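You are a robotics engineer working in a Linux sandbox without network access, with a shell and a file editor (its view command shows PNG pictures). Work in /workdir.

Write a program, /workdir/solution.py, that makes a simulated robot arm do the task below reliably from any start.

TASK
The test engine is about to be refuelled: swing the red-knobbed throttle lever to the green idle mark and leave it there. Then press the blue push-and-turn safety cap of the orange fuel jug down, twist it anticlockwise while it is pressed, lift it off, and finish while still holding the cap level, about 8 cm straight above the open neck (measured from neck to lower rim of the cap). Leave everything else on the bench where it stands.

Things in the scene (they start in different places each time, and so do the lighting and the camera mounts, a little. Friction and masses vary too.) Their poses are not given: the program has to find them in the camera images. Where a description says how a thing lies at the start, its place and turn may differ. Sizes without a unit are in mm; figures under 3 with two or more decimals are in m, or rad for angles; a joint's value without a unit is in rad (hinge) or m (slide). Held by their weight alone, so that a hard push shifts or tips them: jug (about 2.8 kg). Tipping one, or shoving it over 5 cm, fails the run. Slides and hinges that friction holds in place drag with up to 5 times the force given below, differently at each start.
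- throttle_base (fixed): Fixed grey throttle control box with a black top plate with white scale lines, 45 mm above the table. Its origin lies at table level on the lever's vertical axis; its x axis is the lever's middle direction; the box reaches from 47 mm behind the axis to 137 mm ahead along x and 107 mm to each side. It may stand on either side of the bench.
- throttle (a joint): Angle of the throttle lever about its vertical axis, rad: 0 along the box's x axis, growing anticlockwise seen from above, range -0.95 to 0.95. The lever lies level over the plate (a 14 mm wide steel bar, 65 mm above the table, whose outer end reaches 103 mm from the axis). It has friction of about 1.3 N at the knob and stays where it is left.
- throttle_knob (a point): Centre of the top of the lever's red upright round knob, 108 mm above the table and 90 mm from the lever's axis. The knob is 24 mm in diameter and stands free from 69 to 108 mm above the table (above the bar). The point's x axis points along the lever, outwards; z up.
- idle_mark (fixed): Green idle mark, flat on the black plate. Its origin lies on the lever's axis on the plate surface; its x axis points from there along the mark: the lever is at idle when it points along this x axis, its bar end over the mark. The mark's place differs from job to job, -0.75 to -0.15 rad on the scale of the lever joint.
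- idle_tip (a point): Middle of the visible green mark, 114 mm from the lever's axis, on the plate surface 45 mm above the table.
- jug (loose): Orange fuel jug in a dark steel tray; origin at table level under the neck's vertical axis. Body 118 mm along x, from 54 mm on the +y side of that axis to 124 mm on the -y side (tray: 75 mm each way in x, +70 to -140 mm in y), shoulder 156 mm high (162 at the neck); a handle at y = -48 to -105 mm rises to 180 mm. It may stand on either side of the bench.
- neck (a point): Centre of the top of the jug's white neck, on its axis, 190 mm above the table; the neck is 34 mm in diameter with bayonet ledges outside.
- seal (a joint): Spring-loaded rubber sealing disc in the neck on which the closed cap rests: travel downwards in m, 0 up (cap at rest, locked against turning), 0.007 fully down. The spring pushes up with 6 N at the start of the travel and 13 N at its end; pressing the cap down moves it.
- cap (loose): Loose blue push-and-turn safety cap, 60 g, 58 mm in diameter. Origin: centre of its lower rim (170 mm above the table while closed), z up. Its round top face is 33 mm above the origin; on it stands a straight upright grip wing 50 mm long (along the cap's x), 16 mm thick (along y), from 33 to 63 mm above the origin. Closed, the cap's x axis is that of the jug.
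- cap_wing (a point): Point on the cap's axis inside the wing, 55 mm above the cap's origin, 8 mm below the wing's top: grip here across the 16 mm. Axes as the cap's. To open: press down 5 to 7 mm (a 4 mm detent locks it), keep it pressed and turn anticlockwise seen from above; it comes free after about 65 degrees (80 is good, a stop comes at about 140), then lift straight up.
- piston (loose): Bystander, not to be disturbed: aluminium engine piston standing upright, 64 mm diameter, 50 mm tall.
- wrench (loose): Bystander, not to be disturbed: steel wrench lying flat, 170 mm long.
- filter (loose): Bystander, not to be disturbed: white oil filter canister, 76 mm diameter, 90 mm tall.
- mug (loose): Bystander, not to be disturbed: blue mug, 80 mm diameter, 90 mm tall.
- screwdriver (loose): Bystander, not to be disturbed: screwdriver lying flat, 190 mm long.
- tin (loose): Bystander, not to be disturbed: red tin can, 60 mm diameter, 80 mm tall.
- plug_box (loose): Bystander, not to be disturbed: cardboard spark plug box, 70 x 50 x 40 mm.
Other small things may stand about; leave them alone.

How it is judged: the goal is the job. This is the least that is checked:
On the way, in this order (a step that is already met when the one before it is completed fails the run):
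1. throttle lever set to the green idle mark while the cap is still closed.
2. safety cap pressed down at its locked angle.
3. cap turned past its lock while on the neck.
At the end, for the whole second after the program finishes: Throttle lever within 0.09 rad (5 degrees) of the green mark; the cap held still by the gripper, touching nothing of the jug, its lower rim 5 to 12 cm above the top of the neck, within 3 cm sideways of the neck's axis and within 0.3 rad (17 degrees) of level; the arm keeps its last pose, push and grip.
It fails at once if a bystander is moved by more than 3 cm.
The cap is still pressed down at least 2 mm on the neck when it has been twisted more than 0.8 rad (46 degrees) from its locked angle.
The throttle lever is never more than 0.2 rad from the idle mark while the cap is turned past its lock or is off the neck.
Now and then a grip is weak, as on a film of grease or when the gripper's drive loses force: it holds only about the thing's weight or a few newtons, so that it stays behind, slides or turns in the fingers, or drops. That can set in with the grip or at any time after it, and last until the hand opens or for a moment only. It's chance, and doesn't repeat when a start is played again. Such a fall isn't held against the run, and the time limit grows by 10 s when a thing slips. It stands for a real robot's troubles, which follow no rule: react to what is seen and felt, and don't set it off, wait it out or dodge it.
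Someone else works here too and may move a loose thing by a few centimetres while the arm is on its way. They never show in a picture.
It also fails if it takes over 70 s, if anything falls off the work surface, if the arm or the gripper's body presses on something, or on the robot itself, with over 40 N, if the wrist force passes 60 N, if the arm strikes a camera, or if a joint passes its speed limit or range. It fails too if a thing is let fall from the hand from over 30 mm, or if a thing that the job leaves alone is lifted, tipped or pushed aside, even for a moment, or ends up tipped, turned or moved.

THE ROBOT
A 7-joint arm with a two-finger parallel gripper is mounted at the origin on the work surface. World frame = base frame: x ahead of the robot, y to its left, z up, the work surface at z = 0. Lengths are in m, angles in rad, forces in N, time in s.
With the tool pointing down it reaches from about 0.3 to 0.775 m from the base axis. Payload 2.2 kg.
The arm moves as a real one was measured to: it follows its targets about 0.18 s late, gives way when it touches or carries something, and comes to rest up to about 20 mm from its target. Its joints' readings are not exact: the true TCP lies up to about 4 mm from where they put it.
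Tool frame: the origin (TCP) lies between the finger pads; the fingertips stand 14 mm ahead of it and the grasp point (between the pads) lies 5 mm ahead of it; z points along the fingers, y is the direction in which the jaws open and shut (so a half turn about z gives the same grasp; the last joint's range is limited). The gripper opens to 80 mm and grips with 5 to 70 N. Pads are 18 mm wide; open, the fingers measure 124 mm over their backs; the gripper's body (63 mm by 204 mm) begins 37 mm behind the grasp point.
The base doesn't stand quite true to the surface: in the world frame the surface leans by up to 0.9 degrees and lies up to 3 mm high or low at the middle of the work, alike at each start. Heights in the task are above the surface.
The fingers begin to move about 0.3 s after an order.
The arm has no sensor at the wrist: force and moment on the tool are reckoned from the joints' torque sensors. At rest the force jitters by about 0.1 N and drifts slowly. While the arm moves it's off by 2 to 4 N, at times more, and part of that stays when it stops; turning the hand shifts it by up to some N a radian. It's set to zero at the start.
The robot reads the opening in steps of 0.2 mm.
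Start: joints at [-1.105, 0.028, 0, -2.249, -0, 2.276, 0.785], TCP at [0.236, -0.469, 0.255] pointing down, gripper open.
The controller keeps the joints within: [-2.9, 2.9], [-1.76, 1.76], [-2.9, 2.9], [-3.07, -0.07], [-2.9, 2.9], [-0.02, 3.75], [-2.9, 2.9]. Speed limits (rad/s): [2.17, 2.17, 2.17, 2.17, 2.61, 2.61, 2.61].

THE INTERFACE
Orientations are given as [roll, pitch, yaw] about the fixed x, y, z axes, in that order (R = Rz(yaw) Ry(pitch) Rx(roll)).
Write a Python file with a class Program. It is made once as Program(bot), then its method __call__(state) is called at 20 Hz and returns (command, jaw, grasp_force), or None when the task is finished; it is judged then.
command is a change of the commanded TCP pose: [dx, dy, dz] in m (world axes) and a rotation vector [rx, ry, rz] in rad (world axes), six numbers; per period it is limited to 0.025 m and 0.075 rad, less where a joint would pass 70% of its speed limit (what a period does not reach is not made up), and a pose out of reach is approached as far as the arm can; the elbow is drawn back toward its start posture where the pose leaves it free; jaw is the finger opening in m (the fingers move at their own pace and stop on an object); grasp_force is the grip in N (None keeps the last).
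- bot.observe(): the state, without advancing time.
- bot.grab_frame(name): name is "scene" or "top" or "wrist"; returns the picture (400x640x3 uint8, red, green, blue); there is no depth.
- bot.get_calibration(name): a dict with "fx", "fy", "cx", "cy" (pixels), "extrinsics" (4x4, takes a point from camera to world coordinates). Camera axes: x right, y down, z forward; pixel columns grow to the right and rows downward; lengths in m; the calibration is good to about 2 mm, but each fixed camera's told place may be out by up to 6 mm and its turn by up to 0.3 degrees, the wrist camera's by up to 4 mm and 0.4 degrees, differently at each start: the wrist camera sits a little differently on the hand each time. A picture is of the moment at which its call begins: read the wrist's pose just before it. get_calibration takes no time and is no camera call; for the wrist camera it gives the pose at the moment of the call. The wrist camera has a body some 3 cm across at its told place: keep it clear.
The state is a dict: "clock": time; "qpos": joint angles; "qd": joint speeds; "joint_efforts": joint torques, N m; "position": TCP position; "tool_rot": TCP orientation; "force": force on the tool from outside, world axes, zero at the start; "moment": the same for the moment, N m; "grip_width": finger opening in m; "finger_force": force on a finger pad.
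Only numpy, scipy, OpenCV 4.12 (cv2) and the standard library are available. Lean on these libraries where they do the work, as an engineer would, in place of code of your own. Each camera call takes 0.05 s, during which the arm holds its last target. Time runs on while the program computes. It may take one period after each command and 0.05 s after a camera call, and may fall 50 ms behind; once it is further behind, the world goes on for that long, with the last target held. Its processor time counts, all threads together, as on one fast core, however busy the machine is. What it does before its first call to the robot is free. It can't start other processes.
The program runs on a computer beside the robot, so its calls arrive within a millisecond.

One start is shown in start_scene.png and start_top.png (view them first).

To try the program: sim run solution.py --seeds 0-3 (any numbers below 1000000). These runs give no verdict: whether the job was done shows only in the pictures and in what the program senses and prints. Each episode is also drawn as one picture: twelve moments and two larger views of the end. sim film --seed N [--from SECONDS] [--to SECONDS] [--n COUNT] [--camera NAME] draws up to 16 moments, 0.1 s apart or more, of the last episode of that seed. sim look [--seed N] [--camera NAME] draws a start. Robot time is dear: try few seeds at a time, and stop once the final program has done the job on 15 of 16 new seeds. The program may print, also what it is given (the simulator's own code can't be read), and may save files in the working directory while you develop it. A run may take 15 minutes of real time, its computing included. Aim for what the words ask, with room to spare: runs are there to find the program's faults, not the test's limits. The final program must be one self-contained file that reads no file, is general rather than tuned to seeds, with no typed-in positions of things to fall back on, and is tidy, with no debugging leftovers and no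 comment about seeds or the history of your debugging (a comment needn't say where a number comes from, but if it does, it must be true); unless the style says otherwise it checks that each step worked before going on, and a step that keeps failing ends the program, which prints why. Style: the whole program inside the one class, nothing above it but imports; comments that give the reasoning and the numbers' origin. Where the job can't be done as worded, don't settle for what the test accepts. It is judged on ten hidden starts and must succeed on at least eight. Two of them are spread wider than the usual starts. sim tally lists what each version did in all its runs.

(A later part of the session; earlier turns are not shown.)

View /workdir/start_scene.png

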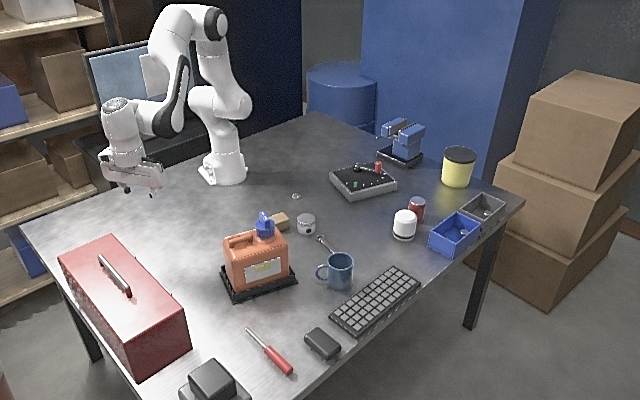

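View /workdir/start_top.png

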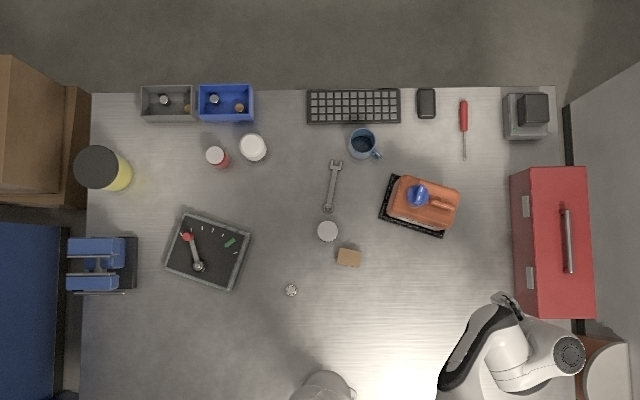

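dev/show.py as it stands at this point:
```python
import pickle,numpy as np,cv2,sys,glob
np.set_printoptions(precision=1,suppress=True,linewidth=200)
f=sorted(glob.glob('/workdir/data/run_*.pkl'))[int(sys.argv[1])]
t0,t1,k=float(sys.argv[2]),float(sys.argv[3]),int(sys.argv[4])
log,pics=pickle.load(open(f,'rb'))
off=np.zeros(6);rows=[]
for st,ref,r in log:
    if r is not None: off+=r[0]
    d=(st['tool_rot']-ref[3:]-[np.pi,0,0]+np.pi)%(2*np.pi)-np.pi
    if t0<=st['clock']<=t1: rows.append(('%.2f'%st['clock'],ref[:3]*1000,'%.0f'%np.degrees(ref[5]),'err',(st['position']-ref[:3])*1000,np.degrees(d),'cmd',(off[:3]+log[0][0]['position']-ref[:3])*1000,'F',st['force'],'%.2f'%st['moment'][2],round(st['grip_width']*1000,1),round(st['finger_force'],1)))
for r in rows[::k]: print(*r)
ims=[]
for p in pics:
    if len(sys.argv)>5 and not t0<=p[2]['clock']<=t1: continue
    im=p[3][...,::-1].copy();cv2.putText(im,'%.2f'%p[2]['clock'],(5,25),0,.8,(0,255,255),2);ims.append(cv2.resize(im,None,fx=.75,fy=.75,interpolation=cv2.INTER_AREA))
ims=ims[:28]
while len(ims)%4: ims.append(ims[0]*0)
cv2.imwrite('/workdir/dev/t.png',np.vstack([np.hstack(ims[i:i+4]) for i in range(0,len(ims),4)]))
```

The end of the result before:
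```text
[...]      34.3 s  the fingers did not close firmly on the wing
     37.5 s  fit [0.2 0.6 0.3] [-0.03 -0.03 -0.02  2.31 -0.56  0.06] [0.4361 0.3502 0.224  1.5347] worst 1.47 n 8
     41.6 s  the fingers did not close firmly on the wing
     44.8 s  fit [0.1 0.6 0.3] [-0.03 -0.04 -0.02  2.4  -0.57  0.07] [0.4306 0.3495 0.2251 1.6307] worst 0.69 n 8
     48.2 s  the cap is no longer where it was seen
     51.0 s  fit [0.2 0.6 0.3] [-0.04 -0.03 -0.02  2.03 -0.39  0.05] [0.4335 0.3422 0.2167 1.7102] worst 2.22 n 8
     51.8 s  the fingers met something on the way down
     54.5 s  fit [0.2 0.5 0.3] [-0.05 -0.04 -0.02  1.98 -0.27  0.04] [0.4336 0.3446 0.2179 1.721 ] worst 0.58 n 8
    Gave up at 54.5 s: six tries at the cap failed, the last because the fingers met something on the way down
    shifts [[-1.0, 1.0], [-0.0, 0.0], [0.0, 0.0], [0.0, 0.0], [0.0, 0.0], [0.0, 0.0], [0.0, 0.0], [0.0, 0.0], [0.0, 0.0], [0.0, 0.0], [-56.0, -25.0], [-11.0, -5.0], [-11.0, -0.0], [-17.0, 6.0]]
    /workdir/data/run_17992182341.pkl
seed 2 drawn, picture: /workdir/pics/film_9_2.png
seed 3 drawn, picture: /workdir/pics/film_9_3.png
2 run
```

```bash
cd /workdir; python3 dev/show.py -2 15.5 23 2 1; cp dev/t.png dev/t2.png; python3 dev/show.py -1 18.5 46 100 1 >/dev/null; sim film --seed 2 --from 16 --to 18 --n 16 --camera wrist
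```

View /workdir/dev/t2.png

View /workdir/dev/t.png

```text
15.50 [ 547.9 -313.5  257.2] 69 err [ 0.6 -1.8 -9.6] [0.6 1.5 0.5] cmd [ 2.  -1.7  7. ] F [-2.7  3.6 -0.6] 0.17 15.7 50.0
15.60 [ 547.9 -313.5  258.5] 69 err [ 1.7 -2.7 -7.9] [0.5 1.5 0.5] cmd [ 1.6 -1.   8.3] F [-3.1  3.8 -0.5] 0.17 15.7 50.0
15.70 [ 547.9 -313.5  265.7] 69 err [  2.2  -3.1 -13. ] [0.5 1.6 0.4] cmd [ 1.  -0.2  9.5] F [-2.8  3.1 -0.8] 0.15 15.7 50.0
15.85 [ 547.9 -313.5  277.9] 69 err [  2.2  -2.7 -20.7] [0.5 1.6 0.4] cmd [ 0.5  0.6 10.4] F [-3.2  3.8 -1.5] 0.17 15.7 50.0
15.95 [ 547.9 -313.5  292.6] 69 err [  2.   -2.2 -29.7] [0.5 1.6 0.3] cmd [-0.1  1.2 11.2] F [-3.2  3.6 -1.2] 0.16 15.7 50.0
16.10 [ 547.9 -313.5  307.2] 69 err [  1.5  -1.5 -28.9] [0.6 1.6 0.2] cmd [-0.5  1.6 11.5] F [-3.   3.4 -0.6] 0.14 15.7 50.0
16.20 [ 547.9 -313.5  319.4] 69 err [  1.1  -1.1 -28.1] [0.4 1.7 0.2] cmd [-0.8  2.  11.4] F [-1.2  2.3 -1. ] 0.12 15.7 50.0
16.35 [ 547.9 -313.5  325.4] 69 err [  0.3  -0.4 -14.2] [0.3 1.7 0. ] cmd [-1.   2.1 10.9] F [-1.4  2.  -1.3] 0.10 18.4 0.0
16.45 [ 547.9 -313.5  316.6] 69 err [-0.1 -0.   5.6] [ 0.1  1.7 -0.1] cmd [-1.   2.1 10.2] F [-1.1  2.9 -1.8] 0.17 18.8 0.0
16.55 [ 547.9 -313.5  302.5] 69 err [-0.3  0.3 25.6] [ 0.   1.7 -0.1] cmd [-0.9  2.1  9.4] F [-0.6  2.  -0.4] 0.12 19.1 0.0
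16.65 [ 547.9 -313.5  286.6] 69 err [-0.6  0.5 40. ] [ 0.2  1.7 -0.1] cmd [-0.8  2.   8.6] F [-0.6  1.8  0.3] 0.10 19.1 0.0
16.75 [ 547.9 -313.5  272.5] 69 err [-1.9  1.2 45.9] [ 0.7  1.6 -0.1] cmd [-0.4  1.7  7.4] F [-1.6  0.7  1.4] -0.01 19.1 0.0
16.85 [ 547.9 -313.5  263.7] 69 err [-1.8  1.1 40.1] [ 1.   1.5 -0.1] cmd [0.1 1.4 5.7] F [-2.2  1.   0.9] 0.00 19.1 0.0
16.95 [ 547.9 -313.5  262.4] 69 err [-1.1  0.8 23.8] [ 1.1  1.5 -0. ] cmd [0.5 1.1 4.2] F [-2.4  0.3  1.3] -0.04 19.1 0.0
17.05 [ 547.9 -313.5  262.4] 69 err [-0.4  0.4  8.5] [1.1 1.4 0. ] cmd [0.6 1.  3.2] F [-2.2  1.2 -1.4] 0.01 19.1 0.0
17.15 [ 547.9 -313.5  262.2] 69 err [ 0.2 -0.   0.1] [1.1 1.4 0. ] cmd [0.6 1.  2.5] F [-2.8  1.8 -1.3] 0.03 19.1 0.0
17.25 [ 547.9 -313.5  260.5] 69 err [ 0.6 -0.4 -0.4] [1.  1.4 0. ] cmd [0.5 1.1 2.1] F [-3.2  2.  -0.7] 0.04 19.1 0.0
17.35 [ 547.9 -313.5  257.4] 69 err [ 1.5 -0.8  3. ] [0.7 1.5 0. ] cmd [0.1 1.3 1.8] F [-3.3  2.4 -0.5] 0.06 19.1 0.0
17.45 [ 547.9 -313.5  253.4] 69 err [ 2.1 -1.   6.6] [0.5 1.5 0. ] cmd [-0.4  1.5  1.7] F [-3.1  2.4 -1.1] 0.06 19.1 0.0
17.55 [ 547.9 -313.5  248.7] 69 err [ 1.9 -0.8  9.2] [0.3 1.6 0. ] cmd [-0.9  1.8  2. ] F [-2.8  2.  -0.8] 0.04 19.1 0.0
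17.65 [ 547.9 -313.5  243.7] 69 err [ 1.  -0.3 10.9] [0.2 1.6 0.1] cmd [-1.2  1.9  2.4] F [-1.8  1.7 -0.4] 0.07 19.1 0.0
17.75 [ 547.9 -313.5  238.8] 69 err [-0.2  0.3 12.1] [0.2 1.6 0.1] cmd [-1.3  1.8  2.6] F [-1.7  1.9 -0.5] 0.08 19.1 0.0
17.85 [ 547.9 -313.5  234.4] 69 err [-1.2  0.8 12.8] [0.1 1.6 0.1] cmd [-1.   1.6  2.6] F [-2.7  2.1  5.1] 0.03 19.1 2.9
17.95 [ 547.9 -313.5  230.8] 69 err [-0.5  0.6 16.3] [-0.1  1.7  0.1] cmd [-0.8  1.5  1.4] F [-4.2  2.3  6.4] 0.01 19.1 3.3
18.05 [ 547.9 -313.5  229.4] 69 err [-0.6  0.5 17.5] [-0.1  1.7  0.1] cmd [-0.7  1.3 -1.1] F [-3.8  2.6  6.9] 0.03 19.1 3.4
18.15 [ 547.9 -313.5  229.4] 69 err [-0.9  0.6 16.3] [-0.2  1.7  0.1] cmd [-0.5  1.2 -4.6] F [-3.6  2.8  8.2] 0.06 19.1 3.9
18.25 [ 547.9 -313.5  229.4] 69 err [-1.1  0.7 14.8] [-0.2  1.7  0.1] cmd [-0.2  1.  -8.4] F [-3.7  3.4 10.5] 0.09 19.1 4.7
18.35 [ 547.9 -313.5  229.4] 69 err [-1.1  0.7 13.5] [-0.2  1.8  0.1] cmd [  0.1   0.8 -12.2] F [-2.7  3.7 10.9] 0.11 21.1 4.7
18.45 [ 547.9 -313.5  229.4] 69 err [-0.   0.6 11.7] [-0.3  1.8  0.1] cmd [  0.2   0.6 -15.7] F [-2.6  3.1 12.2] 0.07 30.0 5.1
18.55 [ 547.9 -313.5  229.4] 69 err [ 1.1  0.2 11. ] [-0.6  1.8  0.1] cmd [ -0.    0.6 -18.7] F [-3.5  3.5 13.2] 0.10 39.7 5.9
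18.65 [ 547.9 -313.5  234.1] 69 err [ 0.7 -0.   5. ] [-0.5  1.8  0.1] cmd [ -0.3   0.5 -21.4] F [-5.4  4.6 16.6] 0.08 48.1 8.0
18.75 [ 547.9 -313.5  246.3] 69 err [ 0.5 -0.3 -7.5] [-0.4  1.8  0.1] cmd [ -0.4   0.6 -23.8] F [-5.2  4.9 16.2] 0.08 49.7 7.6
18.85 [ 547.9 -313.5  263. ] 69 err [  0.5  -0.3 -24.1] [-0.4  1.8  0. ] cmd [ -0.5   0.7 -25.8] F [-4.9  4.8 16.1] 0.11 49.9 7.5
18.95 [ 547.9 -313.5  281.1] 69 err [ -0.1  -0.1 -41.9] [-0.3  1.8 -0. ] cmd [ -0.6   0.8 -26.2] F [-4.   4.1  8.9] 0.12 49.9 4.1
19.05 [ 547.9 -313.5  297.8] 69 err [ -1.5   0.1 -56.9] [ 0.3  1.7 -0.1] cmd [ -0.3   0.8 -23.8] F [-4.   3.5  4.2] 0.10 49.9 2.9
19.15 [ 547.9 -313.5  310. ] 69 err [ -1.6  -0.2 -62.5] [ 0.8  1.6 -0.1] cmd [  0.2   0.8 -18.9] F [-2.9  3.5 -2.4] 0.16 49.9 0.0
19.25 [ 547.9 -313.5  314.7] 69 err [ -0.6  -0.8 -56.3] [ 1.1  1.6 -0.2] cmd [  0.4   0.9 -13.7] F [-2.6  3.  -2.1] 0.14 49.9 0.0
19.35 [ 547.4 -313.2  314.7] 69 err [  1.1  -1.5 -41. ] [ 1.1  1.6 -0.3] cmd [ 0.3  1.2 -8.5] F [-1.3  2.2 -1.5] 0.11 49.9 0.0
19.45 [ 547.2 -313.1  314.7] 69 err [  2.   -1.5 -26.3] [ 0.8  1.6 -0.3] cmd [-0.   1.6 -3.3] F [-0.9  2.5 -1.8] 0.15 49.9 0.0
19.55 [ 547.2 -313.1  314.7] 69 err [  1.8  -0.9 -16.4] [ 0.5  1.7 -0.4] cmd [-0.4  1.8  1.9] F [-2.4  2.2 -1.9] 0.07 49.9 0.0
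19.65 [ 547.2 -313.1  314.7] 69 err [  1.2  -0.2 -10.8] [ 0.3  1.7 -0.4] cmd [-0.7  1.8  6. ] F [-3.2  2.6 -1.5] 0.07 52.2 0.0
19.75 [ 547.2 -313.1  314.7] 69 err [ 0.8  0.2 -7.1] [ 0.3  1.7 -0.4] cmd [-0.9  1.8  8.7] F [-2.3  1.9 -2. ] 0.06 60.8 0.0
19.85 [ 546.6 -312.9  313.7] 69 err [ 1.2 -0.  -3. ] [ 0.3  1.7 -0.5] cmd [-1.1  1.7 10.1] F [-2.6  2.  -2.1] 0.06 70.6 0.0
20.00 [ 542.2 -311.1  306.9] 71 err [ 5.4 -1.9  7.5] [ 0.3  1.7 -1.8] cmd [-1.2  1.7 10.3] F [-1.9  2.7 -2.8] 0.12 79.4 0.0
20.10 [ 535.2 -308.2  295.9] 73 err [12.3 -4.8 19.1] [ 0.3  1.7 -3.4] cmd [-1.4  1.7  9.9] F [-2.4  2.4 -2.9] 0.07 79.9 0.0
20.20 [ 527.3 -305.   283.6] 75 err [18.9 -7.6 29.4] [ 0.6  1.7 -4.5] cmd [-1.8  1.9  9.2] F [-2.2  2.1 -1.1] 0.06 79.9 0.0
20.30 [ 520.2 -302.1  272.6] 77 err [21.6 -8.6 32.6] [ 1.3  1.5 -4.7] cmd [-2.4  2.1  8.4] F [-2.1  1.7  0.3] 0.04 73.8 0.0
20.40 [ 515.9 -300.4  265.8] 78 err [20.3 -7.9 26.9] [ 1.6  1.4 -4. ] cmd [-3.4  2.4  7.8] F [-1.4  1.5 -0.2] 0.06 64.2 0.0
20.50 [ 515.2 -300.1  264.8] 78 err [14.4 -5.2 14.1] [ 1.7  1.3 -2.3] cmd [-4.8  2.8  7.7] F [-1.1  1.8  0.1] 0.11 54.3 0.0
20.60 [ 515.2 -300.1  264.8] 78 err [ 8.3 -2.4  3.3] [ 1.6  1.3 -1.1] cmd [-6.3  3.2  7.8] F [-1.5  1.5 -0.9] 0.07 50.6 0.0
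20.70 [ 515.2 -300.1  264.8] 78 err [ 4.  -0.4 -1.4] [ 1.5  1.3 -0.6] cmd [-7.6  3.4  7.9] F [-1.1  1.3 -0.8] 0.06 50.2 0.0
20.80 [ 515.2 -300.1  264.8] 78 err [ 1.2  0.7 -1.3] [ 1.2  1.4 -0.3] cmd [-8.6  3.5  7.6] F [-1.3  1.1 -1.2] 0.04 49.9 0.0
20.90 [ 515.2 -300.1  264.6] 78 err [-0.7  1.4  0.9] [ 0.9  1.5 -0.1] cmd [-8.9  3.3  6.9] F [-1.7  1.1 -1.3] 0.05 49.9 0.0
21.05 [ 515.2 -300.2  262.8] 78 err [-2.8  2.1  4.5] [0.6 1.6 0.2] cmd [-8.3  2.9  6.1] F [-1.4  2.6 -1.9] 0.16 49.9 0.0
21.15 [ 515.  -300.4  259.6] 78 err [-3.4  2.5  7.4] [0.4 1.7 0.2] cmd [-7.4  2.3  5.5] F [-1.4  2.4 -1.2] 0.15 49.9 0.0
21.25 [ 514.8 -300.6  255.2] 78 err [-3.6  2.7 10.3] [0.3 1.7 0.1] cmd [-6.4  1.7  5.1] F [-2.   2.6 -0.7] 0.15 49.9 0.0
21.35 [ 514.6 -300.9  250. ] 79 err [-4.   3.1 13.3] [0.2 1.7 0. ] cmd [-5.2  1.   4.7] F [-1.7  2.6 -0.4] 0.15 49.9 0.0
21.45 [ 514.4 -301.2  244.3] 79 err [-4.6  3.5 16.4] [ 0.1  1.6 -0.1] cmd [-3.9  0.3  4. ] F [-1.9  2.7 -0.1] 0.16 49.9 0.0
21.55 [ 514.1 -301.5  238.4] 79 err [-4.7  3.7 18.5] [ 0.1  1.6 -0.2] cmd [-2.5 -0.5  3.1] F [-2.1  2.7  0.6] 0.15 49.9 0.0
21.65 [ 513.9 -301.8  232.7] 79 err [-4.1  3.5 18.8] [ 0.1  1.6 -0.3] cmd [-1.2 -1.2  1.9] F [-2.2  2.   1.1] 0.11 49.9 0.0
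21.75 [ 513.7 -302.   227.5] 79 err [-3.   2.9 17.2] [ 0.1  1.6 -0.3] cmd [-0.2 -1.8  0.9] F [-2.9  2.4  1.5] 0.12 49.9 0.0
21.85 [ 513.5 -302.3  223.1] 79 err [-1.8  2.2 14.1] [ 0.2  1.5 -0.3] cmd [ 0.4 -2.3  0.3] F [-2.5  0.9  0.4] 0.03 49.9 0.0
21.95 [ 513.3 -302.4  219.9] 79 err [-0.9  1.5 10.1] [ 0.3  1.5 -0.3] cmd [ 0.8 -2.6  0. ] F [-1.5  0.   0.7] -0.03 49.9 0.0
22.05 [ 513.3 -302.5  218.1] 79 err [0.5 0.6 7.4] [ 0.1  1.5 -0.2] cmd [ 0.9 -2.7 -0.1] F [-4.6  1.4  7.6] -0.01 49.9 4.6
22.15 [ 513.3 -302.5  222.8] 79 err [0.9 0.3 2.9] [-0.   1.6 -0.1] cmd [ 0.7 -2.7 -1.1] F [-3.3  1.3  5. ] 0.01 49.9 2.5
22.25 [ 513.3 -302.5  235. ] 79 err [ 0.9  0.2 -9.3] [-0.   1.6 -0. ] cmd [ 0.5 -2.8 -2.9] F [-3.2  1.5  5.1] 0.02 49.9 2.5
22.35 [ 513.3 -302.5  252.1] 79 err [  0.9   0.2 -26.2] [-0.   1.6  0. ] cmd [ 0.3 -2.8 -4.6] F [-3.1  1.4  3.4] 0.01 49.9 1.9
22.45 [ 513.3 -302.5  271.2] 79 err [  1.1  -0.3 -44.1] [-0.1  1.6 -0. ] cmd [-0.  -2.8 -5. ] F [-2.4 -0.  -1.2] -0.07 49.9 0.1
22.55 [ 513.3 -302.5  289.6] 79 err [  1.5  -1.1 -56.9] [-0.   1.6 -0. ] cmd [-0.4 -2.6 -3.3] F [-1.8 -0.6 -3.7] -0.07 49.9 0.0
22.65 [ 513.3 -302.5  304.6] 79 err [  2.   -2.  -58.3] [ 0.2  1.6 -0.1] cmd [-0.9 -2.1  0. ] F [-3.1  0.3 -3.2] -0.02 49.9 0.0
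22.75 [ 513.3 -302.5  313.5] 79 err [  2.3  -2.6 -47. ] [ 0.3  1.7 -0.1] cmd [-1.5 -1.5  3.7] F [-2.1 -0.2 -0.7] -0.06 49.9 0.0
22.85 [ 514.4 -302.9  314.7] 79 err [  0.7  -2.2 -26.4] [ 0.2  1.7 -0.1] cmd [-2.  -0.8  6.5] F [-2.7  2.  -1.5] 0.10 49.9 0.0
22.95 [ 522.1 -305.3  314.7] 79 err [-8.1  0.8 -8.5] [ 0.1  1.7 -0.1] cmd [-2.2 -0.3  8.2] F [-1.8  1.9  0.5] 0.10 49.9 0.0
picture: /workdir/pics/part_0_2.png
```

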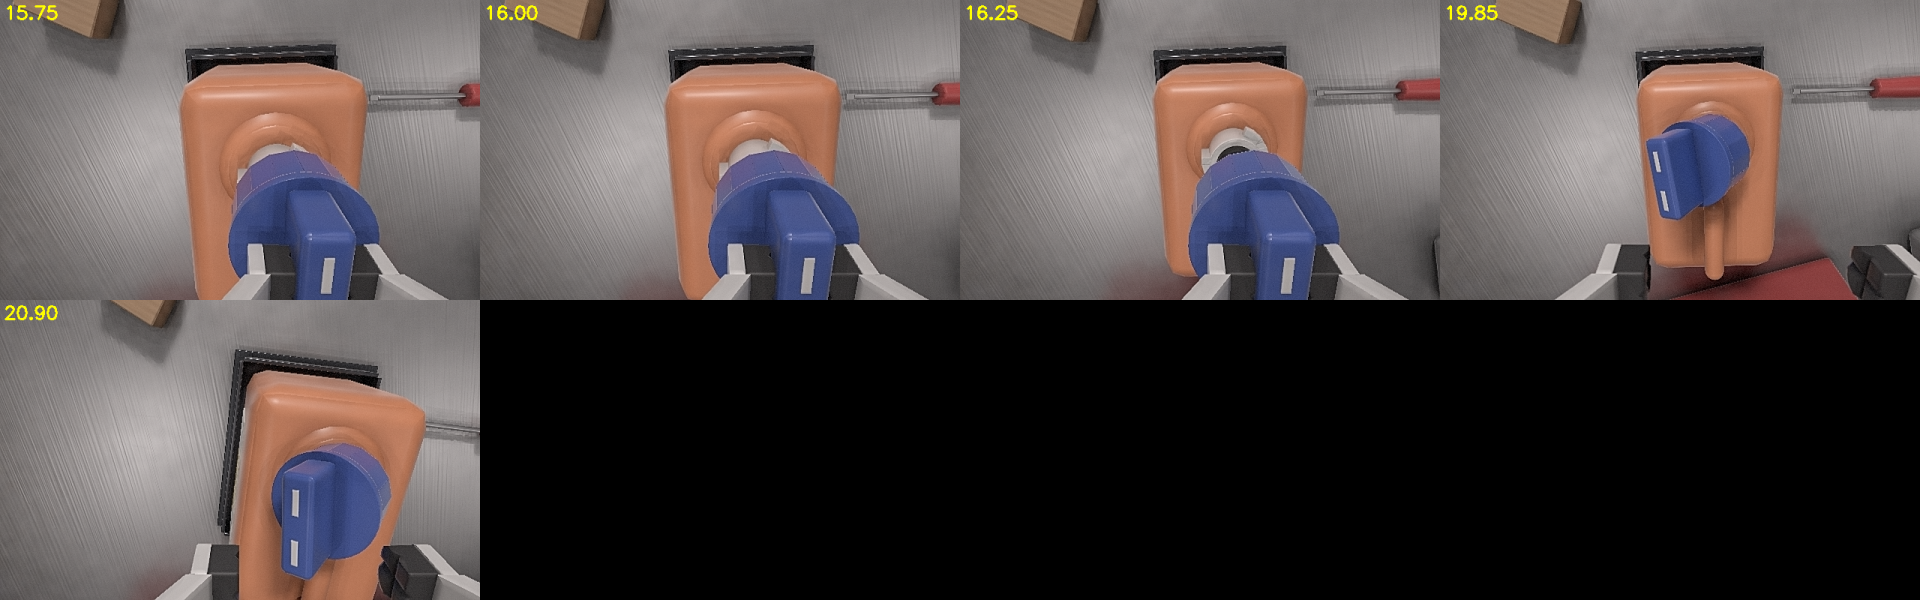

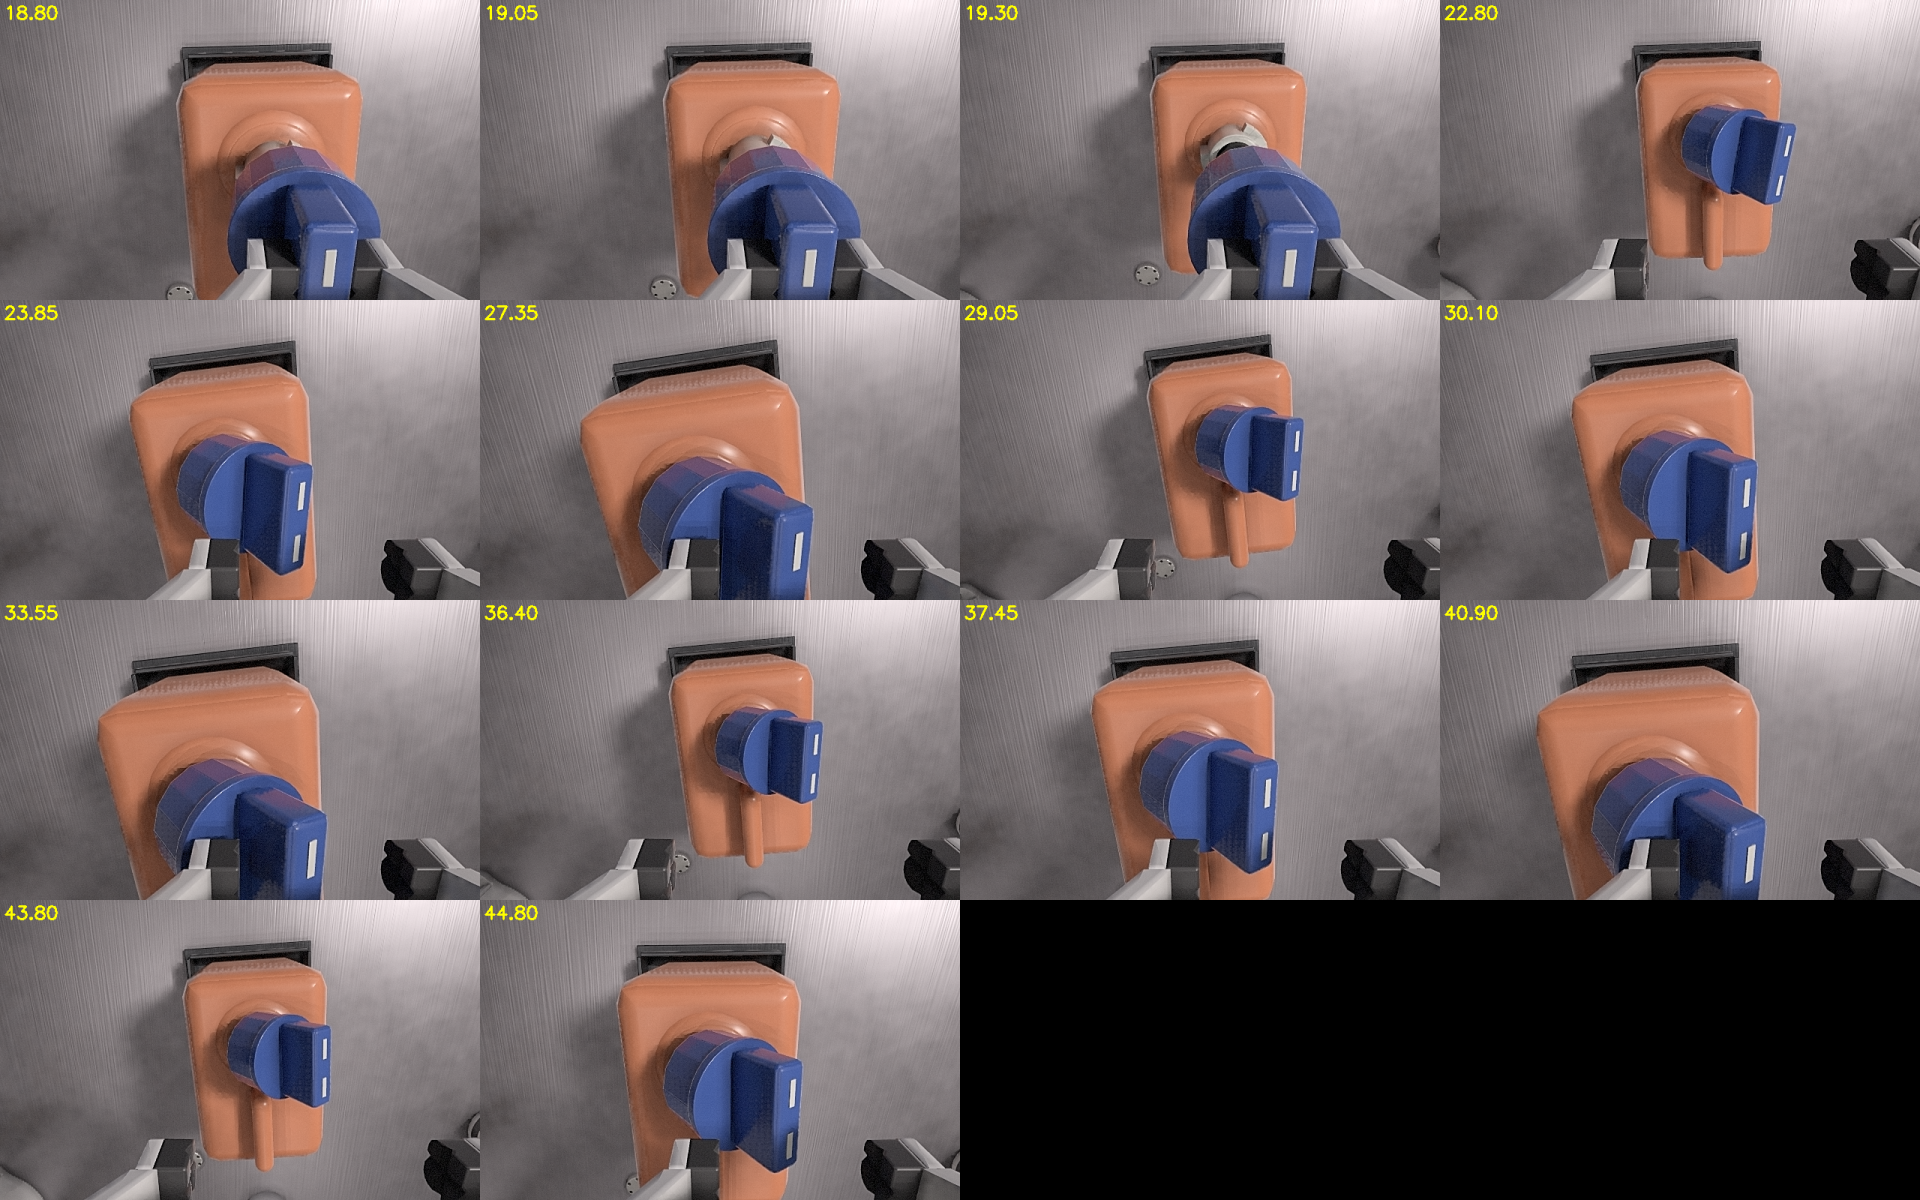

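View /workdir/pics/part_0_2.png

```bash
cd /workdir; sim film --seed 3 --from 19.2 --to 21.4 --n 16 --camera wrist
```

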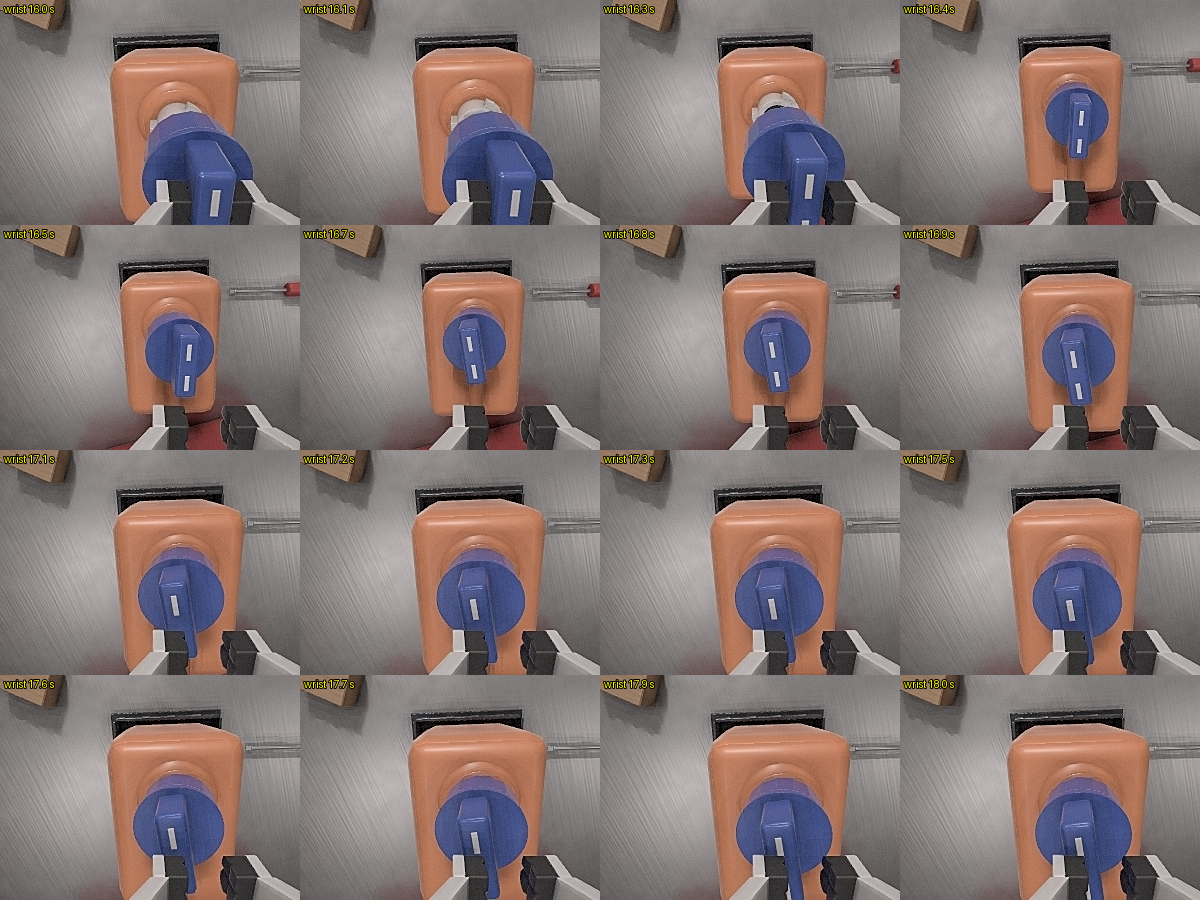

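```text
picture: /workdir/pics/part_1_3.png
```

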